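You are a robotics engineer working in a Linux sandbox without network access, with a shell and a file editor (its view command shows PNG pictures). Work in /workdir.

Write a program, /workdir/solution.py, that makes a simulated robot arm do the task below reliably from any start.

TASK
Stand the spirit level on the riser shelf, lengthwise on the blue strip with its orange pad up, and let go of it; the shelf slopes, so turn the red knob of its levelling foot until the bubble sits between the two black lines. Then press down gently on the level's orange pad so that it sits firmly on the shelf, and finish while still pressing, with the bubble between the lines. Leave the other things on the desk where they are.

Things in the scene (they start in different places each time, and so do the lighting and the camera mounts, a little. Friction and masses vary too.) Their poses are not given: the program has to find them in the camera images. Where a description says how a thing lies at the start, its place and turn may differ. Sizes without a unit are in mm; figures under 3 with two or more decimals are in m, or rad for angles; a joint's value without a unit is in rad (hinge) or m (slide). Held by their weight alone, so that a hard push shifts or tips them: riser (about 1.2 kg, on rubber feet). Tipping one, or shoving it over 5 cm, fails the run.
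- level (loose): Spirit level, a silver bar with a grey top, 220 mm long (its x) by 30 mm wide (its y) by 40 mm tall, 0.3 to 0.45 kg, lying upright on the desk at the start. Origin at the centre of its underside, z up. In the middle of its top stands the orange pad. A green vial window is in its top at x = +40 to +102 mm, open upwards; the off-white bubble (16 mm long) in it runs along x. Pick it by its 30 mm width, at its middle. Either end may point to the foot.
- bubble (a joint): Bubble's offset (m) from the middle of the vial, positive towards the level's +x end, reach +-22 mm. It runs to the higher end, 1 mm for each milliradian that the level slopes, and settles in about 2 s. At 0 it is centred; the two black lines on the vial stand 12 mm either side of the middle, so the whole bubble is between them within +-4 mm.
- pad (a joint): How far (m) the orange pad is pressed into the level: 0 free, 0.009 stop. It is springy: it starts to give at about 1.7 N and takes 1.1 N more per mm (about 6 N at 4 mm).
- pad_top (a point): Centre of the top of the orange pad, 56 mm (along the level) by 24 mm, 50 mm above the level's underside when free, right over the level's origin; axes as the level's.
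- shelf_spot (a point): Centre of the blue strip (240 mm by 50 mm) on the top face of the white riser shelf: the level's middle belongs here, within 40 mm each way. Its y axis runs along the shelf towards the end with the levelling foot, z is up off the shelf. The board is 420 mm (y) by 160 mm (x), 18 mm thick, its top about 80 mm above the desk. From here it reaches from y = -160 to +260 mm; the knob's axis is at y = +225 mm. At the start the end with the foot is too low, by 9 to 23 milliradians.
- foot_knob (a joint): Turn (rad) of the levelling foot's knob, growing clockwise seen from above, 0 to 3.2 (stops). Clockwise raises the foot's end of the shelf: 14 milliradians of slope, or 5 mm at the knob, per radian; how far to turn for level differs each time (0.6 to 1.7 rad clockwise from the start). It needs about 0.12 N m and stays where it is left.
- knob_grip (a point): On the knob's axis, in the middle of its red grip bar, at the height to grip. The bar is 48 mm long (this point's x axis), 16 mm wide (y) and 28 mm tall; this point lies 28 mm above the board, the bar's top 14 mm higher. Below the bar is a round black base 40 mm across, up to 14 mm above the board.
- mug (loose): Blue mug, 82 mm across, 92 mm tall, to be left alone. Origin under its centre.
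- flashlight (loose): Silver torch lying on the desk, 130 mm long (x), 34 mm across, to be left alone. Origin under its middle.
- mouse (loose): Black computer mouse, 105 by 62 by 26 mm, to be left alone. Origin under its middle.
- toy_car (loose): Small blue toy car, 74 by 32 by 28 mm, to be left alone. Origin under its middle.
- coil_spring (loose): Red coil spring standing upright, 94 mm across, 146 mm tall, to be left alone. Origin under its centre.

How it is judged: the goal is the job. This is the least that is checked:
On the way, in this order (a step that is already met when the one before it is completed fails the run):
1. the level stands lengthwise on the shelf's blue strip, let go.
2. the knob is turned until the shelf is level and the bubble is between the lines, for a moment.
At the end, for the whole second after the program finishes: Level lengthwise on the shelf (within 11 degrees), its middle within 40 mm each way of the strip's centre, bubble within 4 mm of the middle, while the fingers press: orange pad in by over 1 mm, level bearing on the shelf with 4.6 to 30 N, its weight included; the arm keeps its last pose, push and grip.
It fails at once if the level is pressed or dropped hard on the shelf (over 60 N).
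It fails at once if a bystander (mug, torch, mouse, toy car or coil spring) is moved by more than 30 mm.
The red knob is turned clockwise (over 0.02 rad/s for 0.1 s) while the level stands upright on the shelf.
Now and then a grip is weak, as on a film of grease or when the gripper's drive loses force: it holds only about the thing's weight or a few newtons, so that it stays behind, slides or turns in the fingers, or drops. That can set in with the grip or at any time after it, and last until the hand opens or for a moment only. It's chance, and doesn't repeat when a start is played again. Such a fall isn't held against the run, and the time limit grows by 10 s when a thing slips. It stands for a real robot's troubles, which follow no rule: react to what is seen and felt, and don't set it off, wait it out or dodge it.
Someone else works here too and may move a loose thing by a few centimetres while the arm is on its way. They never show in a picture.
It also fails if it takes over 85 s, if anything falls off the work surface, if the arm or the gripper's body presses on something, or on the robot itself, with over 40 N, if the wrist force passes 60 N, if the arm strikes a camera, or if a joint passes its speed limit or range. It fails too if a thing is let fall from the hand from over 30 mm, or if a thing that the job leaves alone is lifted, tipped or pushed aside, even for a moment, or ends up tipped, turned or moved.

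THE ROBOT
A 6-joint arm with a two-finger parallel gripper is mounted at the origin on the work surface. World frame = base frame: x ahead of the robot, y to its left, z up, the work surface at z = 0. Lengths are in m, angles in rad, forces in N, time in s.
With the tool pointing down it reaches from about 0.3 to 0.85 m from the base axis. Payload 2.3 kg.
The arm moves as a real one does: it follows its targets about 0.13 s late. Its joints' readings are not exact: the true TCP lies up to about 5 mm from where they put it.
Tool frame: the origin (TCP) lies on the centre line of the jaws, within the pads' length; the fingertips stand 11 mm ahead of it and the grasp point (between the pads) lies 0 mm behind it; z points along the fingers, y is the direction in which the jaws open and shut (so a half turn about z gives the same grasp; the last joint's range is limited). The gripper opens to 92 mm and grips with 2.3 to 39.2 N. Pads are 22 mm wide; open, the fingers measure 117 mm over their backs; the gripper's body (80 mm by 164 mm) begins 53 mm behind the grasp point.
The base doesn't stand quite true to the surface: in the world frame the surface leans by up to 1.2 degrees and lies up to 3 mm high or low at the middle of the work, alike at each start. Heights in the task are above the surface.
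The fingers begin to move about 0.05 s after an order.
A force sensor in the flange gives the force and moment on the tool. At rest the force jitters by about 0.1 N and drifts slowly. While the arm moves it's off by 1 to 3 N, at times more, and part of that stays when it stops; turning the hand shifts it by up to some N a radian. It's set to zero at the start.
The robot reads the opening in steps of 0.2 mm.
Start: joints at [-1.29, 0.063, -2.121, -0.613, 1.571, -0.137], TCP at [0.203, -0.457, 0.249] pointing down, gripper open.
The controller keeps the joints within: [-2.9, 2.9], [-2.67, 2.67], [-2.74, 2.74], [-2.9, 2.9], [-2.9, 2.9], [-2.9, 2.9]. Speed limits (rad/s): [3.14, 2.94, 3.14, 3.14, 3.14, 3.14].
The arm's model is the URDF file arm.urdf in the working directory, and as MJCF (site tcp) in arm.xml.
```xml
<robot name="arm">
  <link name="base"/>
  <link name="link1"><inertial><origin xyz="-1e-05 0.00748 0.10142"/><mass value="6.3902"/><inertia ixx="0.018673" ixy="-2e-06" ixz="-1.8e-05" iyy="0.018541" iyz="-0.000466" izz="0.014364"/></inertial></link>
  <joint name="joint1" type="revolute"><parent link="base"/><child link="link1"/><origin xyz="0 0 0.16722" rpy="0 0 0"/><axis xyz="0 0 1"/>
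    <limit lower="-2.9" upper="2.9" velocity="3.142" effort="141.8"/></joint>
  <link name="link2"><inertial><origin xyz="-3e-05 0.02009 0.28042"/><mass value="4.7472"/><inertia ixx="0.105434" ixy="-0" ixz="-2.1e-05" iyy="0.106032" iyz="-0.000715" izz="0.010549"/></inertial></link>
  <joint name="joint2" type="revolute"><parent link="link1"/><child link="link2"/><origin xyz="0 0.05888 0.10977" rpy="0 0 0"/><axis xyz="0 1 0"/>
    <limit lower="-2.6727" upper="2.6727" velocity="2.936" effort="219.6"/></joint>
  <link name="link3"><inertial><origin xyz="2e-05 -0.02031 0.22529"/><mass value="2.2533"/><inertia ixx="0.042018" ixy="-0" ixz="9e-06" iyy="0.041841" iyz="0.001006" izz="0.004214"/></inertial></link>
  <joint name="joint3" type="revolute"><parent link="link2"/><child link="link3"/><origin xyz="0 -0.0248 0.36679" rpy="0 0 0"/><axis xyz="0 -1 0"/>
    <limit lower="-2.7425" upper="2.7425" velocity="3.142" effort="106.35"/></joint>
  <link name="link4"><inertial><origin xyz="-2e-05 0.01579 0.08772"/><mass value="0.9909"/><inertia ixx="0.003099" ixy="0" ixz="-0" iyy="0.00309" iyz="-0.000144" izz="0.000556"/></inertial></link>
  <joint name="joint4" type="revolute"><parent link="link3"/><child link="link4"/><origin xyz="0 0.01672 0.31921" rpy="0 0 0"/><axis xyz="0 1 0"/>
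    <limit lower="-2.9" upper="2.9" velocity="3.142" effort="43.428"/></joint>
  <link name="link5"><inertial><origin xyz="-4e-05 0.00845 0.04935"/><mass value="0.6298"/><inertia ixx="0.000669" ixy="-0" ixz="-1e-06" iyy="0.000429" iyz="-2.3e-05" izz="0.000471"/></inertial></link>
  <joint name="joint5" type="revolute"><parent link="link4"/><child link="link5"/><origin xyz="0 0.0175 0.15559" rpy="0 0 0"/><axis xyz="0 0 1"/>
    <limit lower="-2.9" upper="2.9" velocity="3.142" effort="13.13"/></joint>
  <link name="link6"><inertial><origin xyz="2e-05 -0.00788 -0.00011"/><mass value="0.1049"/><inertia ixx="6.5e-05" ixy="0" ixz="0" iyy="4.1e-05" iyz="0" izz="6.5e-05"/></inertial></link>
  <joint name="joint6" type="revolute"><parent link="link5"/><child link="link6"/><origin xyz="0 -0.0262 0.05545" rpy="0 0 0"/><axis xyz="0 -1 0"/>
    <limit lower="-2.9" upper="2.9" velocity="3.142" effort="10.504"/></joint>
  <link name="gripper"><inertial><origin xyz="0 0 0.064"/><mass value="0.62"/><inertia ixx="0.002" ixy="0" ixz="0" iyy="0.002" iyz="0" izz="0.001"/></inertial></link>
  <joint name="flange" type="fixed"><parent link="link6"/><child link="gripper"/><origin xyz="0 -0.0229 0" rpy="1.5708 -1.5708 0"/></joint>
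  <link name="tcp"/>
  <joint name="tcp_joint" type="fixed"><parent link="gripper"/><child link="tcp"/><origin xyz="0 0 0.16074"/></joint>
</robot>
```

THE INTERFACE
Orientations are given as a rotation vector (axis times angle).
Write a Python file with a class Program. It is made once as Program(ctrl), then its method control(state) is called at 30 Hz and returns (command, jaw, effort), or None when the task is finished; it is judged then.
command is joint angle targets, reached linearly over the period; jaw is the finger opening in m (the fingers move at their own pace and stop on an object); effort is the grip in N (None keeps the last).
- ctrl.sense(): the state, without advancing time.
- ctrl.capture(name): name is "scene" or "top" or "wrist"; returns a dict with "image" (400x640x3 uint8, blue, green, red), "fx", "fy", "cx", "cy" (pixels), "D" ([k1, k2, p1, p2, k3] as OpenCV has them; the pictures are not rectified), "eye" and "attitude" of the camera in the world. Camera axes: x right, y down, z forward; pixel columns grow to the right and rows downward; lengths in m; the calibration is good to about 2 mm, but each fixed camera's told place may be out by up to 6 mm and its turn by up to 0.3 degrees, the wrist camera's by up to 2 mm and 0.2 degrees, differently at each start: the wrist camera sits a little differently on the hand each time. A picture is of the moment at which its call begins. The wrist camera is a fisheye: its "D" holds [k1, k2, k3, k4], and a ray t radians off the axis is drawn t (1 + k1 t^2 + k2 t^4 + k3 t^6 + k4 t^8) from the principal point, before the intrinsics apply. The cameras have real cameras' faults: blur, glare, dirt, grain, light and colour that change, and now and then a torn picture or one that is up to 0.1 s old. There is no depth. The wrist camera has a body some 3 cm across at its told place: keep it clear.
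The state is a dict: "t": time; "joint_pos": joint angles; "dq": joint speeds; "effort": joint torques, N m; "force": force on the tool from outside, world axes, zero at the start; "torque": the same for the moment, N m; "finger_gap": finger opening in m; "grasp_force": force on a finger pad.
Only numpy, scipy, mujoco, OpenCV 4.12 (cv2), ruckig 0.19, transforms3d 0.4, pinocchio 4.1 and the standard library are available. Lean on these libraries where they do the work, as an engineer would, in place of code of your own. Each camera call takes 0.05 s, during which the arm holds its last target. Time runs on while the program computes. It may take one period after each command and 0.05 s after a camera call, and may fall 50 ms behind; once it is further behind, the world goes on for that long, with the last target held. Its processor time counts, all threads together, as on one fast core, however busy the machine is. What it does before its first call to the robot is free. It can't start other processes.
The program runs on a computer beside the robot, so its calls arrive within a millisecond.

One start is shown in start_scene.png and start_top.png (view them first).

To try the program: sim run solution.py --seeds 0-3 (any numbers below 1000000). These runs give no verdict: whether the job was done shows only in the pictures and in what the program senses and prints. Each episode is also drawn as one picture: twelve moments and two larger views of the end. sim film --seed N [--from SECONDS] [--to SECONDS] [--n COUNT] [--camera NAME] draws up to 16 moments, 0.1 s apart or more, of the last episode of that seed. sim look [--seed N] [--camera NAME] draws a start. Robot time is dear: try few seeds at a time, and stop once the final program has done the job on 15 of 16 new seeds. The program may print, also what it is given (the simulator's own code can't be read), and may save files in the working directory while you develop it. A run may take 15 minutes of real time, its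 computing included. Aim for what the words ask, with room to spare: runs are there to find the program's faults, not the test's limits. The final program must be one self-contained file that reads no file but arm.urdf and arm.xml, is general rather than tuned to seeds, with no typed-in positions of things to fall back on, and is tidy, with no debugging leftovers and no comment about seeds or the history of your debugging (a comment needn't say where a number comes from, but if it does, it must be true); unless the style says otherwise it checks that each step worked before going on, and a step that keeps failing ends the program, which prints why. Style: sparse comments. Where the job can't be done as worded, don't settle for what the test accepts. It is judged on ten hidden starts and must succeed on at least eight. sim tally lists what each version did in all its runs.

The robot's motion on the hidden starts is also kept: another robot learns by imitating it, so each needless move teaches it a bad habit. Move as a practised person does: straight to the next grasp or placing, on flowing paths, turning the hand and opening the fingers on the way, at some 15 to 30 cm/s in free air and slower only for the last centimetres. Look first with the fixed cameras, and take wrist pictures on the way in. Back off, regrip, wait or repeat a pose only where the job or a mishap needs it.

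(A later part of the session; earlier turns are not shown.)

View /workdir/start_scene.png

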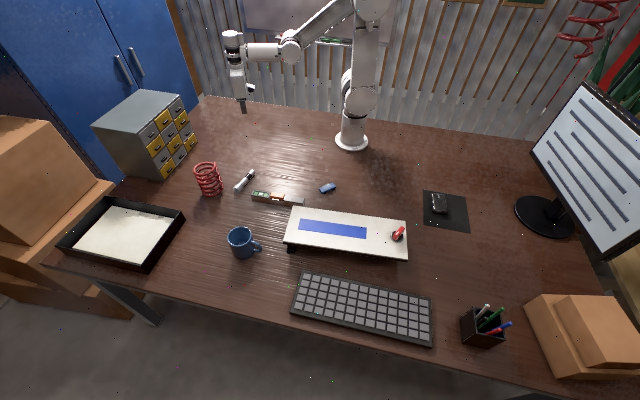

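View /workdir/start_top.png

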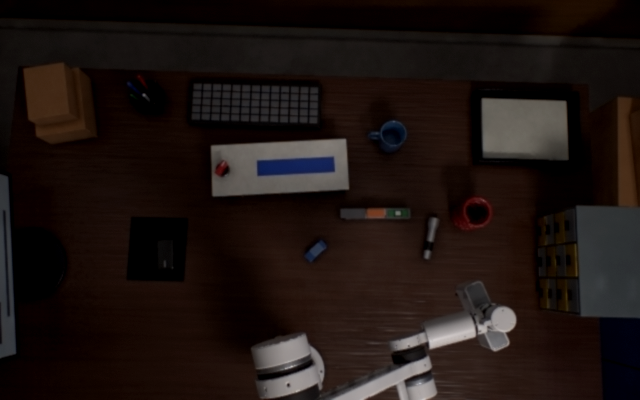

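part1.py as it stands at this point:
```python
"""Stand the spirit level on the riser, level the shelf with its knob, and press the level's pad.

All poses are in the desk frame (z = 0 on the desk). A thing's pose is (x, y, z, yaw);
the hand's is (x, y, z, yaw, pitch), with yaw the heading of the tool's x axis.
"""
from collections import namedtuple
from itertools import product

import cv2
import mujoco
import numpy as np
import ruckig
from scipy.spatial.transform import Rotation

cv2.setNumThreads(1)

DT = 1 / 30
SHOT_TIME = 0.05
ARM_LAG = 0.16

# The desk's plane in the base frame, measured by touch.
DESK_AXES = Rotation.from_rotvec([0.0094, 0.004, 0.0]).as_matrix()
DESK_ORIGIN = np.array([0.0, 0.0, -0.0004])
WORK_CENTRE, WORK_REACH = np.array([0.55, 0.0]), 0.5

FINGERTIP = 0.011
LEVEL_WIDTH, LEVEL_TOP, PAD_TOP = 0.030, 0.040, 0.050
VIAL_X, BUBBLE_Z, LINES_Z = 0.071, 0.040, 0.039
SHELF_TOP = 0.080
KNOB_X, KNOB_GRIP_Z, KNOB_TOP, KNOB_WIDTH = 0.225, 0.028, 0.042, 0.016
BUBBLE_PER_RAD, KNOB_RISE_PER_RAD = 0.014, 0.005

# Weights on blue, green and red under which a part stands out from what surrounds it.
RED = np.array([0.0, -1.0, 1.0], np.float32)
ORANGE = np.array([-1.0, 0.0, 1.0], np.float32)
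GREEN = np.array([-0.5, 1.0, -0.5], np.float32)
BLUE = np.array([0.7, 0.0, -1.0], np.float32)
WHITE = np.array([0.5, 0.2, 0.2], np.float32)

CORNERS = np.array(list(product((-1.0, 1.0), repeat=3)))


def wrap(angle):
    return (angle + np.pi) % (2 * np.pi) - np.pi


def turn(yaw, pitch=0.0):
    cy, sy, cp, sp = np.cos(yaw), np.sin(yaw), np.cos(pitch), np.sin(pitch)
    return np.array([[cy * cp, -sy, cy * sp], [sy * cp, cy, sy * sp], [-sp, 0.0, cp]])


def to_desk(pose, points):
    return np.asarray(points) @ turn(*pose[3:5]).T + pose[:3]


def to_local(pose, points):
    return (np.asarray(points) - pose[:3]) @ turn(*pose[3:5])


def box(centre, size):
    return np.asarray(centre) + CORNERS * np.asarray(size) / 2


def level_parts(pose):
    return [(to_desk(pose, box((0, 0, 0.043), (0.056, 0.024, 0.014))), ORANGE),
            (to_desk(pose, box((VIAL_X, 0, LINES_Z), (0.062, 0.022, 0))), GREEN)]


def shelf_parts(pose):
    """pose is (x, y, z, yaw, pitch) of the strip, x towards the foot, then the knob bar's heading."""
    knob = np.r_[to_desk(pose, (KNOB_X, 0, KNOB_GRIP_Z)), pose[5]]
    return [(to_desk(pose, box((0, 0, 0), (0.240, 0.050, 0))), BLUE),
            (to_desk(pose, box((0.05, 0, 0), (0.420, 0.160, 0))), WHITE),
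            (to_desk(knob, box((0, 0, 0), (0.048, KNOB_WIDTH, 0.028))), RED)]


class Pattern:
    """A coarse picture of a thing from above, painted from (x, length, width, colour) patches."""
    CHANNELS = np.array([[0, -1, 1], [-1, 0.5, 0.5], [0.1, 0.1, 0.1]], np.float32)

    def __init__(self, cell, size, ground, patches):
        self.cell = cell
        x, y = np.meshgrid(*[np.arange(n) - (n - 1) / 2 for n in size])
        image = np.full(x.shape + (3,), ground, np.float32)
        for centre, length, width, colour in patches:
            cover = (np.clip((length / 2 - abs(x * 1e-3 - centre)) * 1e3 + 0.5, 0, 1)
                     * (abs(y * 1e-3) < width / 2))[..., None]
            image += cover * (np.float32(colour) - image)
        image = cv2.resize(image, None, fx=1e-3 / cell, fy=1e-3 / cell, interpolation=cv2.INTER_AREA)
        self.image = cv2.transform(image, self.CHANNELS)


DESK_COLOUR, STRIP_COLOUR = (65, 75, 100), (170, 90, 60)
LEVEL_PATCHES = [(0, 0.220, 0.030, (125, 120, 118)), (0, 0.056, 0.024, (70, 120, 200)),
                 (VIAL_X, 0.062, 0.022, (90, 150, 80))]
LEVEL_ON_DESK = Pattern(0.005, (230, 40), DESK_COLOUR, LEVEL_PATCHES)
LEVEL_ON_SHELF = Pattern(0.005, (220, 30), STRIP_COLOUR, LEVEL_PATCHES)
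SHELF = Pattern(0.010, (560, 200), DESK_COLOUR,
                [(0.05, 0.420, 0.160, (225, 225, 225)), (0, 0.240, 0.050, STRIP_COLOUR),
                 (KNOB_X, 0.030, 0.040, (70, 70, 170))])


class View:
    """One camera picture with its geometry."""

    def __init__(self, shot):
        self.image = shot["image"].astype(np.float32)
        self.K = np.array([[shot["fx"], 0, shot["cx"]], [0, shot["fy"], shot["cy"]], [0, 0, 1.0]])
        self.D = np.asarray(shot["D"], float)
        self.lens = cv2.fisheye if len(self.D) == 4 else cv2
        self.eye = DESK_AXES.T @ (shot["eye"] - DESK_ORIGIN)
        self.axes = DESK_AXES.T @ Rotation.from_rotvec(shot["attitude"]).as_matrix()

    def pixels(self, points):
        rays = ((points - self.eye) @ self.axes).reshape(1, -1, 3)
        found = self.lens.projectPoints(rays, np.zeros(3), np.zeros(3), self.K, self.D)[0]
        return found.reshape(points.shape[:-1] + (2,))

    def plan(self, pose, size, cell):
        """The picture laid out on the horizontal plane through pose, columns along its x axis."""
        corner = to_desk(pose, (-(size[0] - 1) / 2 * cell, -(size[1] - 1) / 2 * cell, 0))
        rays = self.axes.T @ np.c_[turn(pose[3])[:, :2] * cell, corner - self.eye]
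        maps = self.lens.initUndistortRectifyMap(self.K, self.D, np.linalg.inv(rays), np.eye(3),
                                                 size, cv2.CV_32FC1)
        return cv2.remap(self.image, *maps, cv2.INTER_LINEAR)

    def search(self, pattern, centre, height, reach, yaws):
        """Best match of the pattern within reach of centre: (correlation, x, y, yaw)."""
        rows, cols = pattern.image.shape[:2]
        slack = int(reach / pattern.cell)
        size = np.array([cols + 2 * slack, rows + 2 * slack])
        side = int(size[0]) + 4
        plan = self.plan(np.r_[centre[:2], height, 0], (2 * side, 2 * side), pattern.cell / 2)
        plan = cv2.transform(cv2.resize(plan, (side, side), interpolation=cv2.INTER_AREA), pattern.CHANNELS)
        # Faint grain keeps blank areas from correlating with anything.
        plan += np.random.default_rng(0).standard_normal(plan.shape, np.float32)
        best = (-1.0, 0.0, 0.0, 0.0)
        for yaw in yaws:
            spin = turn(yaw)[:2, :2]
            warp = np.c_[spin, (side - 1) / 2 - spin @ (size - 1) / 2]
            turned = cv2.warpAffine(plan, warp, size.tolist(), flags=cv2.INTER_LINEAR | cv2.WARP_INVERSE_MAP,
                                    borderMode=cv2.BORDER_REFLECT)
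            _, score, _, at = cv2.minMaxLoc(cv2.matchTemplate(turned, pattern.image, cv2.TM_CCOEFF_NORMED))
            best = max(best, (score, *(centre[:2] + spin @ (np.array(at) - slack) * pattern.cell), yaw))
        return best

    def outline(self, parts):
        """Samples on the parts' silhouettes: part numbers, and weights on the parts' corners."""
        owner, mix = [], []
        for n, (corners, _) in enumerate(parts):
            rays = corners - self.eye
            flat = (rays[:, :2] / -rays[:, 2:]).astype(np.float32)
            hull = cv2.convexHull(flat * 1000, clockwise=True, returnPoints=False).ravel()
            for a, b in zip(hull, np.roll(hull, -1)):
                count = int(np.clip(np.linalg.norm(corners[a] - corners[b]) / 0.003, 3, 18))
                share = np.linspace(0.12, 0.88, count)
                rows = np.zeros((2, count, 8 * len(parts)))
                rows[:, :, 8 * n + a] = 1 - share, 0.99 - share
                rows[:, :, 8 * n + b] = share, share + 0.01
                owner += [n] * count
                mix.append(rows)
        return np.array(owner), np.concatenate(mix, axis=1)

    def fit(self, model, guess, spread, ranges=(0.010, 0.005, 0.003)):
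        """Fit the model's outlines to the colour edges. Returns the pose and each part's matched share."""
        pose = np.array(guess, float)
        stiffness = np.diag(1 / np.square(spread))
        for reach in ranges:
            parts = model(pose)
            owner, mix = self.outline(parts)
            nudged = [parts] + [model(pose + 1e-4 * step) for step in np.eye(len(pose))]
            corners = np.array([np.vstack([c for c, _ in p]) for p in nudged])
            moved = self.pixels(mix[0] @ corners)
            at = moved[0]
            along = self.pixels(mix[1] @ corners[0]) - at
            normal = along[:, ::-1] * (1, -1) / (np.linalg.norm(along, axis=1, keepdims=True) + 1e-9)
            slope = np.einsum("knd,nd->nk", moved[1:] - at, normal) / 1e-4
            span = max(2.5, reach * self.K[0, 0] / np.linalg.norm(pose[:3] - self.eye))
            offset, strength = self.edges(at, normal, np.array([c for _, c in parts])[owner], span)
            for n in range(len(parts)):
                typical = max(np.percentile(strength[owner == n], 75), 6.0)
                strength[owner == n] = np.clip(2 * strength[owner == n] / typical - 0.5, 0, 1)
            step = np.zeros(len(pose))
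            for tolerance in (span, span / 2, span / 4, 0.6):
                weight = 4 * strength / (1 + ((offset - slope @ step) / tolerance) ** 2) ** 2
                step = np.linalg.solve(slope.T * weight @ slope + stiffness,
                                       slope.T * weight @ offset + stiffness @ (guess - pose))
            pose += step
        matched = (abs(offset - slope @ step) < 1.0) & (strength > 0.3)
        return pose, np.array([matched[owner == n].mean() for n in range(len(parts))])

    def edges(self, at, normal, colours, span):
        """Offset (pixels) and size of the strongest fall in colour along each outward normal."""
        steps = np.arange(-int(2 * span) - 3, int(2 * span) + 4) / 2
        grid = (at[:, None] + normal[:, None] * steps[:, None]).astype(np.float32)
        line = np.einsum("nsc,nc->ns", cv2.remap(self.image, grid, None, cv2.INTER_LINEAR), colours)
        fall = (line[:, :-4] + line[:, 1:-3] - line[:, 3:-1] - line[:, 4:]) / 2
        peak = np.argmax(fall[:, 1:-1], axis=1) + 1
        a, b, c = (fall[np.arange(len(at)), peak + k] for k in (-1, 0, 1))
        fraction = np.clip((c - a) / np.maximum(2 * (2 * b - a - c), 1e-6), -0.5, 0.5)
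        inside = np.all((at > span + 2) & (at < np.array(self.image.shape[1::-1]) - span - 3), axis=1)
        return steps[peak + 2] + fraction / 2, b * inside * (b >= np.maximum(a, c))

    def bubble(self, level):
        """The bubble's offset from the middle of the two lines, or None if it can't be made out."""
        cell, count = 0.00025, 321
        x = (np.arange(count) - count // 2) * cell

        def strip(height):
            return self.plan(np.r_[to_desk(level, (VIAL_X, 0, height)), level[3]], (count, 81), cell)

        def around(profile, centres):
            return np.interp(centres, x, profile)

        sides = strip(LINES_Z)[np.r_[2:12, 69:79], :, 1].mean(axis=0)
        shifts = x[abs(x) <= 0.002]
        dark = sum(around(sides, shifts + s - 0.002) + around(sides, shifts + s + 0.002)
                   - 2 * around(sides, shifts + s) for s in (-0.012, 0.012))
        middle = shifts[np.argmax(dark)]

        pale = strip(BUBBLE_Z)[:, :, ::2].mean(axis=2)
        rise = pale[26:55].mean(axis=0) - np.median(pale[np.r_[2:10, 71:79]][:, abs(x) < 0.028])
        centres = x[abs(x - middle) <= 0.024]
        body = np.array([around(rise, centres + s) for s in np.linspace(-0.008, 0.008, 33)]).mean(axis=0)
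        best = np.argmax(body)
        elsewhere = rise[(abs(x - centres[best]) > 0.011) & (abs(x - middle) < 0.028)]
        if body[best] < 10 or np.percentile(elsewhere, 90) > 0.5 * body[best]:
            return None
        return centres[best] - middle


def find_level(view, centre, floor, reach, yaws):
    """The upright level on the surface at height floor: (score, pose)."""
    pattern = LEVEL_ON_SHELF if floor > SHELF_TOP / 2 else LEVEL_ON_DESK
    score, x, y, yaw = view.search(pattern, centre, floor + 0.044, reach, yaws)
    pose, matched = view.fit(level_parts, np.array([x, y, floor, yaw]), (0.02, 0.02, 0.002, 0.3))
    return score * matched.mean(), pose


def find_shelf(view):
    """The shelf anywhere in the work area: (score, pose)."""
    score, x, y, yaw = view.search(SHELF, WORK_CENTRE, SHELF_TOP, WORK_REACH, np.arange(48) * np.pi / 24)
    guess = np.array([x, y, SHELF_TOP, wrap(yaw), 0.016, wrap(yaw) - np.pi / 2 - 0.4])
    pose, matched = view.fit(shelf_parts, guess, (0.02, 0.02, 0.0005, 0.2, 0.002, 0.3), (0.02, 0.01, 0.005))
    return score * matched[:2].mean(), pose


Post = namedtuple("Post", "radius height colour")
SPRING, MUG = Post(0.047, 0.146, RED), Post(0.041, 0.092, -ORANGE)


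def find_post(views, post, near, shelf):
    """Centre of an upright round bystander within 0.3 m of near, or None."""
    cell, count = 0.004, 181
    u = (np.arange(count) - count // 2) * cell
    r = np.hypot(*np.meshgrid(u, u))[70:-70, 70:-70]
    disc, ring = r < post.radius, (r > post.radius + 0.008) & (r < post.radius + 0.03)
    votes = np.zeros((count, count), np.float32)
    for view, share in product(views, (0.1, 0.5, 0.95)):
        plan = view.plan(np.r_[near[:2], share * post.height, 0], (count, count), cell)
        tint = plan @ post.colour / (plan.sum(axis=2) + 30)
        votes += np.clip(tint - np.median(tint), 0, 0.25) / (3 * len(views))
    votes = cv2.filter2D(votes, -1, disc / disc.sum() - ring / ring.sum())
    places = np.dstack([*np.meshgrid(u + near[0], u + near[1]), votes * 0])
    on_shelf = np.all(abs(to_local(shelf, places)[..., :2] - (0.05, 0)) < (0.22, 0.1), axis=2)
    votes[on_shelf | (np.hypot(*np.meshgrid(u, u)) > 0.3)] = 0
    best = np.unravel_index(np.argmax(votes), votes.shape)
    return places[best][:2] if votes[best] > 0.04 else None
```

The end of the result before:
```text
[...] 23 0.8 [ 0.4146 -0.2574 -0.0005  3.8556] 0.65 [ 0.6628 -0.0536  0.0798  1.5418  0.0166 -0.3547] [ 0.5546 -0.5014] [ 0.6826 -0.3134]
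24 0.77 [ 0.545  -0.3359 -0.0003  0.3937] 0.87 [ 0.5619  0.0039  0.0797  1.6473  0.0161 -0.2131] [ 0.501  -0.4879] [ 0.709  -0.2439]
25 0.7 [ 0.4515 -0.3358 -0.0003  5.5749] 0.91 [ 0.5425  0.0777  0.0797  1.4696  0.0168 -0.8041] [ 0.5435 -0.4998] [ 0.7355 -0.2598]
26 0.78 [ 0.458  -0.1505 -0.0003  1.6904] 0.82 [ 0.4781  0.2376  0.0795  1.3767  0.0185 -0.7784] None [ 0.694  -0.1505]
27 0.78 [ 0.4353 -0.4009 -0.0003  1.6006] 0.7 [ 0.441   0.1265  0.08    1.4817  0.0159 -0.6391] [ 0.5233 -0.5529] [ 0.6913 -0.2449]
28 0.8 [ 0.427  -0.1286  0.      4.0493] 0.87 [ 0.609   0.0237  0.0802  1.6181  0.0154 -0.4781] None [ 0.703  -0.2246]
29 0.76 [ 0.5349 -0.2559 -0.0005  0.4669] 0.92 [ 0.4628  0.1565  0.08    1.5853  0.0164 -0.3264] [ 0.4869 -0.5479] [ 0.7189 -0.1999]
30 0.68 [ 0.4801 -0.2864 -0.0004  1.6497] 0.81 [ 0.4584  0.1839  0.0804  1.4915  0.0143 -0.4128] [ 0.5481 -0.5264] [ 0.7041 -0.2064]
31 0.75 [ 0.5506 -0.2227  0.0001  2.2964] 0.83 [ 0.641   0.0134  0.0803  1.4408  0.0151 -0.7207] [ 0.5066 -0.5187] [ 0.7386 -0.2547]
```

```bash
cd /workdir; python - <<'E'
s=open('part1.py').read()
s=s.replace('within 0.3 m of near','within 0.42 m of near').replace('cell, count = 0.004, 181','cell, count = 0.005, 201').replace('[70:-70, 70:-70]','[83:-83, 83:-83]').replace('(u, u)) > 0.3)]','(u, u)) > 0.42)]')
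s=s.replace('WORK_CENTRE, WORK_REACH = np.array([0.55, 0.0]), 0.5','WORK_CENTRE, WORK_REACH = np.array([0.55, 0.0]), 0.45\nALL_YAWS = np.arange(40) * np.pi / 20')
s=s.replace('np.arange(48) * np.pi / 24','ALL_YAWS').replace('SHELF = Pattern(0.010,','SHELF = Pattern(0.0125,').replace('(560, 200)','(550, 200)')
s=s.replace('ARM_LAG = 0.16\n','')
open('part1.py','w').write(s)
E
cat > part2.py <<'E'


class Failure(Exception):
    pass


class Track:
    """Jerk-limited setpoint for a group of axes that can be re-aimed while it moves."""

    def __init__(self, position, acceleration, jerk):
        self.planner = ruckig.Ruckig(len(position))
        self.request = ruckig.InputParameter(len(position))
        self.request.max_acceleration, self.request.max_jerk = acceleration, jerk
        self.request.synchronization = ruckig.Synchronization.Phase
        self.rest(position)

    def rest(self, position):
        self.goal, self.path, self.start, self.end = np.array(position, float), None, 0.0, 0.0

    def at(self, t):
        if self.path is None:
            return self.goal, 0 * self.goal, 0 * self.goal
        return tuple(map(np.array, self.path.at_time(max(t - self.start, 0.0))))

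    def aim(self, t, goal, speed, end_speed=0.0):
        r = self.request
        r.current_position, r.current_velocity, r.current_acceleration = (v.tolist() for v in self.at(t))
        r.target_position, r.max_velocity = list(goal), list(speed)
        r.target_velocity = [end_speed] * len(goal)
        self.path = ruckig.Trajectory(len(goal))
        self.planner.calculate(r, self.path)
        self.goal, self.start, self.end = np.array(goal, float), t, t + self.path.duration

    def delay(self, seconds):
        self.start += seconds
        self.end += seconds

    def brake(self, t):
        position, velocity, _ = self.at(t)
        stopping = abs(velocity) / self.request.max_acceleration / 2 + 0.15
        self.aim(t, position + velocity * stopping, abs(velocity) + 0.01)


class Arm:
    """Kinematics in the desk frame."""
    DOWN = np.diag([1.0, -1.0, -1.0])

    def __init__(self):
        self.model = mujoco.MjModel.from_xml_path("arm.xml")
        self.data = mujoco.MjData(self.model)

    def tool(self, q):
        self.data.qpos[:] = q
        mujoco.mj_kinematics(self.model, self.data)
        return self.data.site_xpos[0].copy(), self.data.site_xmat[0].reshape(3, 3).copy()

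    def pose(self, q):
        position, axes = self.tool(q)
        axes = DESK_AXES.T @ axes
        return np.r_[DESK_AXES.T @ (position - DESK_ORIGIN), np.arctan2(axes[1, 0], axes[0, 0]),
                     -np.arcsin(axes[2, 0])]

    def solve(self, pose, q):
        position, axes = DESK_AXES @ pose[:3] + DESK_ORIGIN, DESK_AXES @ turn(*pose[3:]) @ self.DOWN
        jacobian = np.zeros((6, 6))
        for _ in range(3):
            p, m = self.tool(q)
            mujoco.mj_comPos(self.model, self.data)
            mujoco.mj_jacSite(self.model, self.data, jacobian[:3], jacobian[3:], 0)
            error = np.r_[position - p, Rotation.from_matrix(axes @ m.T).as_rotvec()]
            q = q + np.linalg.solve(jacobian.T @ jacobian + 1e-5 * np.eye(6), jacobian.T @ error)
        return np.clip(q, *self.model.jnt_range.T)


def wrist_angle(xy, yaw):
    """Roughly the last joint's angle for a hand pointing down."""
    return np.arctan2(xy[1], xy[0]) - 0.068 / np.hypot(*xy[:2]) - yaw


def reachable_yaw(xy, yaw):
    return yaw + 2 * np.pi * np.round(wrist_angle(xy, yaw) / (2 * np.pi))


def lattice(*axes):
    return np.array(list(product(*axes)))


WRIST_RANGE = 2.75
FREE_SPEED, TURN_SPEED, LIFT_SPEED, TOUCH_SPEED = 0.28, 1.7, 0.2, 0.012
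LEVEL_JAW, KNOB_JAW = 0.060, 0.046
CARRY_GRIP, SETTING_GRIP, KNOB_GRIP = 32.0, 12.0, 22.0
PRESS_FORCE = 6.5
BUBBLE_AIM, BUBBLE_ACCEPT = 0.0015, 0.0025
LOW_THINGS = 0.036
TRIES = 4

FINGERS = lattice((-0.011, 0.011), (-0.042, 0.0, 0.042), (-FINGERTIP,))
BODY = np.vstack([lattice(np.linspace(-0.04, 0.04, 5), np.linspace(-0.082, 0.082, 9), (0.053, 0.09, 0.13)),
                  lattice((0.065, 0.1), (-0.015, 0.025), (0.12,))])
HAND = np.vstack([FINGERS, BODY[BODY[:, 2] < 0.06][::2], BODY[-4:]])

# flip: half turn of the hand against the level; shift: along the level; height: above its underside.
Grasp = namedtuple("Grasp", "flip shift height pitch")


class Program:
    def __init__(self, ctrl):
        self.ctrl = ctrl
        self.arm = Arm()
        self.job = self.run()
        self.state = None
        self.clock, self.lead, self.last_look = 0.0, 0.0, -1.0
        self.jaw, self.effort = 0.092, CARRY_GRIP
        self.forces = deque(maxlen=12)
        self.level = self.shelf = self.grasp = None
        self.posts = []

    def control(self, state):
        if self.state is None:
            self.q = np.array(state["joint_pos"])
            pose = self.arm.pose(self.q)
            self.flat = Track(pose[[0, 1, 3, 4]], [0.7, 0.7, 4.0, 2.0], [3.5, 3.5, 20.0, 10.0])
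            self.rise = Track(pose[2:3], [0.7], [4.0])
        self.state = state
        self.forces.append(np.array(state["force"]))
        try:
            next(self.job)
        except StopIteration:
            return None
        except Failure as reason:
            print(f"Stopped: {reason}")
            return None
        self.clock += DT
        self.q = self.arm.solve(self.setpoint(self.lead), self.q)
        return self.q, self.jaw, self.effort

    def run(self):
        yield from self.survey()
        for _ in range(TRIES + 1):
            if not self.level_is_placed():
                yield from self.shelve_level()
            if not (yield from self.reach_knob()):
                yield from self.find_lost_level()
                continue
            if (yield from self.turn_knob()) and (yield from self.press_pad()):
                return
        raise Failure("the shelf could not be levelled and the pad pressed")

    # Sensing

    def setpoint(self, ahead=0.0):
        x, y, yaw, pitch = self.flat.at(self.clock + ahead)[0]
        return np.array([x, y, self.rise.at(self.clock + ahead)[0][0], yaw, pitch])

    def hand(self):
        return self.arm.pose(self.state["joint_pos"])

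    def force(self):
        return np.mean(list(self.forces)[-2:], axis=0)

    def force_zero(self):
        return np.median(self.forces, axis=0)

    def look(self, camera="wrist"):
        # The arm holds its target during the shot, so that target is set half a shot ahead.
        self.lead = SHOT_TIME / 2
        yield
        self.lead = 0.0
        view = View(self.ctrl.capture(camera))
        self.clock += SHOT_TIME
        self.last_look = self.clock
        return view

    def look_is_due(self, interval=0.17):
        return self.clock - self.last_look > interval

    def survey(self):
        levels, shelves = [], []
        for _ in range(3):
            views = [(yield from self.look("top")), (yield from self.look("scene"))]
            for view in views + [(yield from self.look())]:
                if not levels or best(levels)[0] < 0.6:
                    levels.append(find_level(view, WORK_CENTRE, 0.0, WORK_REACH, ALL_YAWS))
                if not shelves or best(shelves)[0] < 0.6:
                    shelves.append(find_shelf(view))
            if min(best(levels)[0], best(shelves)[0]) > 0.35:
                self.level, self.shelf = best(levels)[1], best(shelves)[1]
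                found = [(post, find_post(views, post, self.level, self.shelf)) for post in (SPRING, MUG)]
                self.posts = [(post, centre) for post, centre in found if centre is not None]
                return
        raise Failure("the level or the shelf can't be seen")

    def level_floor(self):
        return self.shelf[2] if self.level[2] > SHELF_TOP / 2 else 0.0

    def level_is_placed(self):
        offset = to_local(self.shelf, self.level[:3])
        return np.all(abs(offset) < (0.025, 0.018, 0.015)) and abs(wrap(self.level[3] - self.shelf[3])) < 0.12

    def sight_level(self, view, reach):
        score, pose = find_level(view, self.level, self.level_floor(), reach,
                                 self.level[3] + np.arange(-3, 4) * 0.15)
        return pose if score > 0.35 else None

    def sight_shelf(self, view, need_knob):
        for spin in (0.0, -0.6, 0.6) if need_knob else (0.0,):
            pose, matched = view.fit(shelf_parts, self.shelf + np.eye(6)[5] * spin,
                                     (0.02, 0.02, 0.005, 0.1, 0.008, 0.5), (0.014, 0.006, 0.003))
            if matched[1] > 0.25 and matched[2] > 0.35:
                return pose
        if not need_knob and matched[:2].min() > 0.3:
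            return np.r_[pose[:5], self.shelf[5]]
        return None

    def read_bubble(self):
        view = yield from self.look()
        pose, matched = view.fit(level_parts, self.level, (0.005, 0.005, 0.002, 0.03), (0.006, 0.003))
        if matched[1] < 0.45:
            return None
        self.level = pose
        return view.bubble(pose)

    # Moving

    def heights(self, points, margin, with_level):
        """Height of whatever stands within margin of each point."""
        height = np.full(points.shape[:-1], LOW_THINGS)
        board = to_local(self.shelf, points)[..., :2]
        things = [(np.all(abs(board - (0.05, 0)) < np.add((0.21, 0.08), margin), axis=-1), self.shelf[2] + 0.002),
                  (np.linalg.norm(board - (KNOB_X, 0), axis=-1) < 0.026 + margin, self.shelf[2] + KNOB_TOP)]
        things += [(np.linalg.norm(points[..., :2] - centre, axis=-1) < post.radius + margin, post.height)
                   for post, centre in self.posts]
        if with_level:
            near = np.all(abs(to_local(self.level, points)[..., :2]) < np.add((0.11, 0.015), margin), axis=-1)
            things.append((near, self.level_floor() + PAD_TOP))
        for near, top in things:
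            height[near] = np.maximum(height[near], top)
        return height

    def steer(self, goal, speed=FREE_SPEED):
        """Aim the hand's position over the desk and its turn."""
        way = abs(goal[:2] - self.setpoint()[:2])
        share = np.maximum(way / (np.linalg.norm(way) + 1e-9), 0.5)
        self.flat.aim(self.clock, goal[[0, 1, 3, 4]], [*(speed * share), TURN_SPEED, 0.8])

    def set_course(self, goal, load=None):
        """Head for a pose, over what stands in the way; from rest, rise clear of it first."""
        resting = self.clock >= self.flat.end or self.clock <= self.flat.start
        self.steer(goal)
        times = np.linspace(self.clock, self.flat.end, 30)
        poses = [np.insert(self.flat.at(t)[0], 2, 0.0) for t in times]
        points = np.array([to_desk(pose, HAND if load is None else np.vstack([HAND, load])) for pose in poses])
        needed = np.max(self.heights(points, 0.02, load is None) - points[..., 2], axis=1)
        needed += 0.012 if load is None else 0.022
        self.hover = goal[2]
        if resting and needed.max() > self.setpoint()[2]:
            self.rise.aim(self.clock, [max(needed.max(), self.hover)], [LIFT_SPEED])
            climb = np.linspace(self.clock, self.rise.end, 20)
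            cleared = np.interp(needed - 0.008, [self.rise.at(t)[0][0] for t in climb], climb)
            moved = np.abs(points - points[0]).max(axis=(1, 2)) > 0.003
            wait = np.max((cleared - times)[moved], initial=0.0)
            self.flat.delay(wait)
            times = times + wait
        self.course = times, needed

    def keep_course(self):
        """Come down as the way ahead allows, to reach the hover height just after arriving."""
        times, needed = self.course
        height = np.max(needed[times >= self.clock - 0.1], initial=self.hover)
        if abs(height - self.rise.goal[0]) > 0.002:
            drop = self.setpoint()[2] - height
            pace = np.clip(drop / max(self.flat.end - self.clock, 0.1), 0.05, LIFT_SPEED)
            self.rise.aim(self.clock, [height], [pace if drop > 0 else LIFT_SPEED])

    def arriving(self, within=0.25):
        return self.clock > self.flat.end - within

    def wait(self, seconds):
        until = self.clock + seconds
        while self.clock < until:
            yield

    def lift_to(self, height):
        self.rise.aim(self.clock, [height], [LIFT_SPEED])
        yield from self.wait(self.rise.end - self.clock)

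    def lower(self, slow_from, limit, threshold, watch=lambda: True):
        """Go down, slowly at the end, until something pushes back with threshold; True if it did."""
        slow = self.setpoint()[2] < slow_from + 0.003
        if slow:
            self.rise.aim(self.clock, [limit], [TOUCH_SPEED])
        else:
            self.rise.aim(self.clock, [slow_from], [0.14], -TOUCH_SPEED)
        self.zero = self.force_zero()
        while watch() and not (slow and self.clock > self.rise.end + 0.2):
            if not slow and self.clock >= self.rise.end:
                slow = True
                self.rise.aim(self.clock, [limit], [TOUCH_SPEED])
            push = self.force()[2] - self.zero[2]
            if push > (threshold if slow else threshold + 3):
                self.rise.rest([max(self.setpoint()[2], self.hand()[2] - 0.001)])
                return True
            if self.hand()[2] > slow_from + 0.001:
                self.zero += 0.2 * (self.force() - self.zero)
            yield
        return False

    def close(self, effort, ease=lambda: None):
        """Shut the fingers; returns the gap at which they stopped."""
        self.jaw, self.effort = 0.0, effort
        gaps, until = [], self.clock + 1.5
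        while self.clock < until and (len(gaps) < 7 or np.ptp(gaps[-3:]) > 0.0003):
            ease()
            yield
            gaps.append(self.state["finger_gap"])
        return gaps[-1]

    def release(self, jaw):
        self.jaw, until = jaw, self.clock + 0.6
        free = min(self.state["finger_gap"] + 0.005, jaw - 0.002)
        while self.state["finger_gap"] < free and self.clock < until:
            yield

    # Step 1: the level goes on the shelf

    def shelve_level(self):
        for _ in range(TRIES):
            if (yield from self.pick_level()) and (yield from self.carry_level()):
                return
            yield from self.find_lost_level()
            if self.level_is_placed():
                return
        raise Failure("the level could not be brought to the shelf")

    def grasp_pose(self, level, grasp):
        position = to_desk(level, (grasp.shift, 0, grasp.height))
        return np.r_[position, reachable_yaw(position, level[3] + grasp.flip), grasp.pitch]

    def choose_grasp(self):
        """The least turning, most central and most upright grasp that keeps the hand's body clear.

        The vial is to end up towards the foot, where it can be read from the knob.
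        """
        level = np.r_[self.level[:2], self.level_floor(), self.level[3]]

        def cost(grasp):
            pick, place = self.grasp_pose(level, grasp), self.grasp_pose(self.shelf[:4], grasp)
            turning = (abs(pick[3] - self.setpoint()[3]) + abs(place[3] - pick[3])
                       + 0.5 * abs(place[3] - self.shelf[5]))
            return (turning + 100 * (abs(wrist_angle(pick, pick[3])) > WRIST_RANGE)
                    - (self.grasp is not None and grasp.flip == self.grasp.flip))

        flip = min((Grasp(flip, 0, 0, 0) for flip in (0.0, np.pi)), key=cost).flip
        options = [Grasp(flip, *rest) for rest in product(np.arange(-2, 3) * 0.015, (0.026, 0.034),
                                                          np.arange(-2, 3) * 0.25)]
        options.sort(key=lambda g: abs(g.shift) / 0.015 + abs(g.pitch) / 0.2 + 50 * g.height)
        for margin, grasp in product((0.012, 0.003), options):
            body = to_desk(self.grasp_pose(level, grasp), BODY)
            if np.all(body[:, 2] > self.heights(body, margin, False) + 0.002):
                self.grasp = grasp
                return self.grasp_pose(level, grasp)
        raise Failure("there is no room for the hand around the level")

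    def pick_level(self):
        self.jaw, self.grasp = LEVEL_JAW, None
        above = np.eye(5)[2] * 0.062
        pick = self.choose_grasp()
        self.set_course(pick + above)
        previous, agreed, misses = None, False, 0
        while not (agreed and self.arriving()):
            self.keep_course()
            if not (self.arriving(1.0) and self.look_is_due()):
                yield
                continue
            seen = self.sight_level((yield from self.look()), 0.06)
            # A late picture misplaces the level, so only two that agree are believed.
            agreed = seen is not None and previous is not None and same_place(seen, previous, 0.004)
            previous = seen
            misses += not agreed
            if misses > 12:
                return False
            if agreed:
                self.level = seen
                pick = self.choose_grasp()
                self.set_course(pick + above)

        self.rise.aim(self.clock, [pick[2]], [0.12])
        zero = self.force_zero()
        while self.clock < max(self.rise.end, self.flat.end):
            if self.force()[2] - zero[2] > 10:
                self.rise.rest([self.hand()[2] + 0.001])
                return False
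            if self.hand()[2] > pick[2] + 0.045 and self.look_is_due():
                seen = self.sight_level((yield from self.look()), 0.05)
                if seen is not None and not same_place(seen, self.level, 0.012):
                    self.level = seen
                    self.rise.aim(self.clock, [pick[2] + above[2]], [LIFT_SPEED])
                    return (yield from self.pick_level())
                if seen is not None:
                    self.level = seen
                    pick = self.grasp_pose(np.r_[seen[:2], self.level_floor(), seen[3]], self.grasp)
                    self.steer(pick, 0.05)
            yield
        gap = yield from self.close(CARRY_GRIP)
        if abs(gap - LEVEL_WIDTH) > 0.003:
            yield from self.release(LEVEL_JAW)
            return False
        return True

    def carry_level(self):
        grasp, pick = self.grasp, self.setpoint()
        underside = lattice(np.linspace(-0.11, 0.11, 9), (-0.015, 0.015), (0.0,))
        load = to_local(pick, to_desk(np.r_[self.level[:2], self.level_floor(), self.level[3]], underside))
        above = np.eye(5)[2] * 0.025

        def firm():
            return self.state["finger_gap"] > LEVEL_WIDTH - 0.003

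        def held():
            return self.state["finger_gap"] > 0.015

        place, sag, looks = self.grasp_pose(self.shelf[:4], grasp), 0.0, [0.9, 0.55]
        self.set_course(place + above, load)
        while not self.arriving():
            self.keep_course()
            if not firm() and np.linalg.norm(self.hand()[:2] - pick[:2]) < 0.004:
                return (yield from self.put_back(pick, held))
            if not held():
                self.flat.brake(self.clock)
                return False
            if not firm() and not sag:
                # The level has slid down and hangs by its narrower pad.
                sag = 0.022
                load[:, 2] -= sag
                above[2] += sag
                self.set_course(place + above, load)
            if looks and self.arriving(looks[0]):
                looks.pop(0)
                seen = self.sight_shelf((yield from self.look()), False)
                if seen is not None and same_place(seen, self.shelf, 0.015):
                    self.shelf = seen
                    place = self.grasp_pose(self.shelf[:4], grasp)
                    self.set_course(place + above, load)
            yield

        # A light grip lets the level settle flat and limits the force on the shelf.
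        self.effort = SETTING_GRIP
        landed = yield from self.lower(place[2] + sag + 0.005, place[2] - 0.008, 3.5, held)
        if not landed and held():
            raise Failure("the level did not meet the shelf")
        yield from self.wait(0.1)
        yield from self.release(LEVEL_JAW)
        self.level = self.shelf[:4].copy()
        return landed

    def put_back(self, pick, held):
        """The grip is giving way over the spot the level came from: set it down there again."""
        self.flat.rest(self.setpoint()[[0, 1, 3, 4]])
        self.effort = SETTING_GRIP
        yield from self.lower(pick[2] + 0.004, pick[2] - 0.002, 3.5, held)
        yield from self.release(LEVEL_JAW)
        return False

    def find_lost_level(self):
        """Open the hand and look for the level: close by first, then from higher up with all cameras."""
        self.jaw = LEVEL_JAW
        hand = self.setpoint()
        if np.linalg.norm(hand[:2] - self.level[:2]) < 0.05 and hand[2] < self.level_floor() + 0.12:
            yield from self.lift_to(self.level_floor() + 0.09)
            seen = self.sight_level((yield from self.look()), 0.06)
            if seen is not None:
                self.level = seen
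                return
        yield from self.lift_to(0.25)
        yield from self.wait(max(self.flat.end - self.clock, 0.2))
        for camera in ("wrist", "scene", "top") * 2:
            view = yield from self.look(camera)
            found = [find_level(view, self.setpoint(), 0.0, 0.35, ALL_YAWS)]
            score, pose = find_level(view, self.shelf, self.shelf[2], 0.2, ALL_YAWS)
            if np.all(abs(to_local(self.shelf, pose[:3])[:2] - (0.05, 0)) < (0.21, 0.08)):
                found.append((score, pose))
            if best(found)[0] > 0.45:
                self.level = best(found)[1]
                return
        raise Failure("the level is not standing upright anywhere in sight")

    # Step 2: the knob levels the shelf

    def knob_pose(self):
        """The grip on the knob from which a clockwise turn swings the camera towards the vial."""
        position = to_desk(self.shelf, (KNOB_X, 0, KNOB_GRIP_Z + 0.002))
        middle = self.shelf[3] - np.pi + 0.2
        yaw = middle + wrap(2 * (self.shelf[5] - middle)) / 2
        return np.r_[position, reachable_yaw(position, yaw), 0.0]

    def reach_knob(self):
        """Come over the knob, checking on the way that the level stands on the strip."""
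        above = np.eye(5)[2] * 0.036
        self.set_course(self.knob_pose() + above)
        previous, agreed, misses, placed = None, False, 0, False
        while not (agreed and placed and self.arriving()):
            self.keep_course()
            if self.arriving(0.8):
                self.jaw = KNOB_JAW
            if not (self.arriving(0.6) and self.look_is_due(0.12)):
                yield
                continue
            view = yield from self.look()
            seen = self.sight_shelf(view, True)
            agreed = seen is not None and previous is not None and same_place(seen, previous, 0.003)
            previous = seen
            if agreed:
                self.shelf = seen
                self.set_course(self.knob_pose() + above)
            if agreed and not placed:
                pose, matched = view.fit(level_parts, self.level, (0.02, 0.02, 0.002, 0.1), (0.014, 0.006, 0.003))
                if matched[1] > 0.5:
                    self.level = pose
                    placed = self.level_is_placed()
            misses += not (agreed and placed)
            if misses > 10 and agreed:
                return False
            if misses > 20:
                raise Failure("the knob can't be made out")
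        return True

    def give_way(self):
        """Drift sideways with the force from the knob, so that the riser isn't pushed about."""
        push = (self.force() - self.zero)[:2]
        excess = max(np.linalg.norm(push) - 3.5, 0.0)
        self.drift = self.drift + push / (np.linalg.norm(push) + 1e-9) * min(0.0005 * excess, 0.005) * DT

    def turn_knob(self):
        grip = self.knob_pose()
        self.rise.aim(self.clock, [grip[2]], [0.1])
        self.zero = self.force_zero()
        refined = False
        while self.clock < max(self.rise.end, self.flat.end):
            if self.force()[2] - self.zero[2] > 10:
                self.rise.rest([self.hand()[2] + 0.001])
                return False
            if not refined and self.clock > self.flat.end + 0.1:
                refined = True
                seen = self.sight_shelf((yield from self.look()), True)
                if seen is not None and same_place(seen, self.shelf, 0.004):
                    self.shelf = seen
                    self.steer(self.knob_pose(), 0.03)
            yield
        offset = yield from self.settled_bubble(0.0, 1)
        self.zero = self.force_zero()
        gap = yield from self.close(KNOB_GRIP, self.give_way)
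        done = False
        for _ in range(TRIES if abs(gap - KNOB_WIDTH) < 0.003 else 0):
            # The bubble runs to the high end, and the level's +x end points to the foot.
            if not (yield from self.twist(-(offset + self.press_shift) / BUBBLE_PER_RAD, gap)):
                break
            offset = yield from self.settled_bubble(0.6, 3)
            done = abs(offset + self.press_shift) < BUBBLE_AIM
            if done:
                break
        self.offset = offset
        yield from self.release(KNOB_JAW)
        return done

    def twist(self, angle, gap):
        """Turn the knob clockwise, rising with it; False if the bar pries the fingers apart."""
        goal = self.flat.goal - (0, 0, angle, 0)
        goal[2] += wrist_angle(goal, goal[2]) - np.clip(wrist_angle(goal, goal[2]), -WRIST_RANGE, WRIST_RANGE)
        before = self.setpoint()
        self.flat.aim(self.clock, goal, [0.03, 0.03, 0.9, 0.5])
        firm = True
        while self.clock < self.flat.end + 0.1:
            self.rise.rest([before[2] + (before[3] - self.setpoint(DT)[3]) * KNOB_RISE_PER_RAD])
            if firm and self.state["finger_gap"] > gap + 0.003:
                firm = False
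                self.flat.brake(self.clock)
            self.give_way()
            yield
        turned = before[3] - self.setpoint()[3]
        self.shelf[4:] -= turned * BUBBLE_PER_RAD, turned
        self.shelf[2] += turned * KNOB_RISE_PER_RAD * 0.4
        self.level[2] += turned * KNOB_RISE_PER_RAD * 0.4
        return firm

    def settled_bubble(self, delay, count):
        """The bubble's offset once count readings in a row agree."""
        yield from self.wait(delay)
        readings = []
        for _ in range(20):
            offset = yield from self.read_bubble()
            if offset is not None:
                readings.append(offset)
            if len(readings) >= count and np.ptp(readings[-count:]) < 0.0006:
                return readings[-1]
            yield from self.wait(0.12)
        raise Failure("the bubble can't be read")

    # Step 3: pressing the pad

    def press_pad(self):
        def goal():
            position = to_desk(np.r_[self.level[:2], self.shelf[2], self.level[3]], (0, 0, PAD_TOP + FINGERTIP))
            # With the hand nearly across the level, the camera sees the vial past the hand's body.
            return np.r_[position, reachable_yaw(position, self.level[3] - 1.4), 0.0]

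        above = np.eye(5)[2] * 0.015
        self.set_course(goal() + above)
        looks = [0.5, 0.25]
        while looks:
            self.keep_course()
            if self.clock > self.flat.start + 0.3:
                self.jaw = 0.0
            if self.arriving(looks[0]):
                looks.pop(0)
                seen = self.sight_level((yield from self.look()), 0.03)
                if seen is not None and same_place(seen, self.level, 0.008):
                    self.level = seen
                    self.set_course(goal() + above)
            yield
        touch = goal()[2]
        if not (yield from self.lower(touch + 0.003, touch - 0.009, PRESS_FORCE - 1.5)):
            return False
        offset = yield from self.settled_bubble(0.3, 3)
        push = self.force_zero()[2] - self.zero[2]
        print(f"Pressing with {push:.1f} N, bubble at {offset * 1000:+.1f} mm")
        if abs(offset) > BUBBLE_ACCEPT:
            self.press_shift = offset - self.offset
            return False
        return 4.0 < push < 15.0


def best(found):
    return max(found, key=lambda item: item[0])


def same_place(a, b, tolerance):
    return np.linalg.norm(a[:2] - b[:2]) < tolerance and abs(wrap(a[3] - b[3])) < 12 * tolerance
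E
python - <<'E'
s=open('/workdir/part2.py').read()
s=s.replace("        self.posts = []\n","        self.posts = []\n        self.drift = np.zeros(2)\n        self.press_shift = 0.0\n",1)
s=s.replace("self.q = self.arm.solve(self.setpoint(self.lead), self.q)","self.q = self.arm.solve(self.setpoint(self.lead) + np.r_[self.drift, 0, 0, 0], self.q)")
s=s.replace("""        yield from self.release(KNOB_JAW)
        return done""","""        yield from self.release(KNOB_JAW)
        self.flat.rest(self.flat.goal + np.r_[self.drift, 0, 0])
        self.drift = np.zeros(2)
        return done""")
open('/workdir/part2.py','w').write(s)
s=open('/workdir/part1.py').read().replace("import namedtuple","import deque, namedtuple")
open('/workdir/solution.py','w').write(s+open('/workdir/part2.py').read())
E
cat > devtail.py <<'E'

import pickle as _pk, time as _tm, sys as _sys, traceback as _tb
_P=Program
class _C:
    def __init__(s,c,p): s.c=c;s.p=p
    def sense(s): return s.c.sense()
    def capture(s,n):
        r=s.c.capture(n);s.p.pics.append((s.p.state['t'],n,s.p.where(),dict(r),None if s.p.level is None else s.p.level.copy(),None if s.p.shelf is None else s.p.shelf.copy()));return r
class Program(_P):
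    def __init__(s,c):
        s.pics=[];s.log=[];s.last=None;super().__init__(_C(c,s));np.set_printoptions(precision=4,suppress=True,linewidth=200)
        s.name=f'd/r_{_tm.time():.3f}.pkl';print(s.name)
    def where(s):
        f=_sys._getframe();n=[]
        while f: n.append(f.f_code.co_name);f=f.f_back
        return '/'.join(x for x in n[::-1] if x in _P.__dict__ and x not in('control','run','look'))
    def read_bubble(s):
        r=yield from super().read_bubble();print(f"   {s.state['t']:.2f} bubble",None if r is None else round(r*1000,2));return r
    def control(s,st):
        try: r=super().control(st)
        except Exception: _tb.print_exc(file=_sys.stdout);r=None
        g=s.job;n=[]
        while g is not None and g.gi_frame is not None: n.append(g.gi_code.co_name);g=g.gi_yieldfrom
        w='/'.join(x for x in n[1:] if x not in('look','wait','read_bubble'))
        if w!=s.last: s.last=w;print(f"{st['t']:.2f} {w} {s.hand()} F{st['force'].round(1)} gap {st['finger_gap']*1000:.1f}")
        s.log.append((st,w,s.hand(),s.setpoint(),s.drift.copy(),s.clock))
        if r is None: print('level',s.level,'shelf',s.shelf,s.grasp);_pk.dump((s.pics,s.log),open(s.name,'wb'))
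        return r
E
cat > go.sh <<'E'
cat solution.py devtail.py > dev.py; sim run dev.py --seeds $1
E
sh go.sh 3
```

```text
seed 3: ran (19.84 s, 0.29 s of it while the program computed)
  peaks (forces smoothed over 0.04 s; joint_speed as a share of its limit): {'wrist_N': 8.73, 'joint_speed': 0.69}; upsets: ['level was moved 25 mm at 1.2 s']
  printed:
    d/r_1799223159.413.pkl
    0.00 survey [ 0.2018 -0.4541  0.2544 -1.153  -0.0086] F[0. 0. 0.] gap 91.9
    0.20 shelve_level/pick_level [ 0.2017 -0.4542  0.2544 -1.153  -0.0086] F[-0.  -0.1  0.1] gap 91.9
    3.46 shelve_level/pick_level/close [ 0.4025 -0.1947  0.0253 -2.0081  0.0012] F[-0.1 -1.3 -0.9] gap 60.1
    3.86 shelve_level/carry_level [ 0.4048 -0.1961  0.0271 -2.0077 -0.0003] F[-0.9 -1.  -2.9] gap 29.7
    5.72 shelve_level/carry_level/lower [ 0.4809  0.1003  0.1318 -1.5684  0.0003] F[-0.1 -0.6 -2.8] gap 29.7
    6.33 shelve_level/carry_level [ 0.4863  0.1226  0.1101 -1.5363 -0.0002] F[-1.1 -0.9  3.6] gap 29.9
    6.42 shelve_level/carry_level/release [ 0.4869  0.1229  0.1102 -1.5358 -0.    ] F[ 0.2 -0.9 -3.2] gap 29.9
    6.56 reach_knob [ 0.4875  0.1232  0.1109 -1.5353  0.0002] F[ 0.  -0.4  0.1] gap 36.2
    10.11 turn_knob [ 0.4783  0.3535  0.1473 -0.2707  0.    ] F[-0.8  0.2 -1.1] gap 46.0
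    10.82 turn_knob/settled_bubble [ 0.4774  0.3531  0.1068 -0.2648  0.0037] F[-1.7  0.4 -0.5] gap 46.0
       10.86 bubble -20.25
    10.86 turn_knob/close [ 0.4775  0.3532  0.1061 -0.2656  0.0034] F[-0.9  0.3 -0.4] gap 46.0
    11.31 turn_knob/twist [ 0.4784  0.3531  0.1074 -0.2673 -0.0018] F[-2.1 -4.9  1. ] gap 16.1
    13.44 turn_knob/settled_bubble [ 0.4778  0.3516  0.1147 -1.708   0.0004] F[-1.2 -4.  -0.6] gap 15.9
       14.11 bubble 0.75
       14.32 bubble 1.0
       14.54 bubble 1.0
    14.54 turn_knob/release [ 0.4779  0.3515  0.1148 -1.713   0.0017] F[-1.9  4.6 -0. ] gap 15.9
    14.72 press_pad [ 0.4783  0.3503  0.1144 -1.7146 -0.0018] F[-0.2  0.  -1.1] gap 22.1
    16.59 press_pad/lower [ 0.4873  0.1222  0.1628  0.159  -0.0011] F[-1.8  0.4 -1.1] gap 0.4
    17.73 press_pad/settled_bubble [ 0.4868  0.1209  0.1428  0.2082 -0.0017] F[-2.3 -0.3  4.9] gap 0.4
       18.06 bubble 1.25
       18.27 bubble 1.0
       18.49 bubble 0.75
    Pressing with 6.2 N, bubble at +0.8 mm
    18.49  [ 0.4868  0.1209  0.1418  0.2082 -0.0013] F[-1.3 -0.3  5.8] gap 0.4
    level [0.4868 0.1212 0.0821 1.6135] shelf [ 0.4846  0.1282  0.0853  1.5986  0.0023 -1.7135] Grasp(flip=3.141592653589793, shift=np.float64(0.0), height=0.026, pitch=np.float64(0.0))
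seed 3 drawn, picture: /workdir/pics/film_9_3.png
1 run
```

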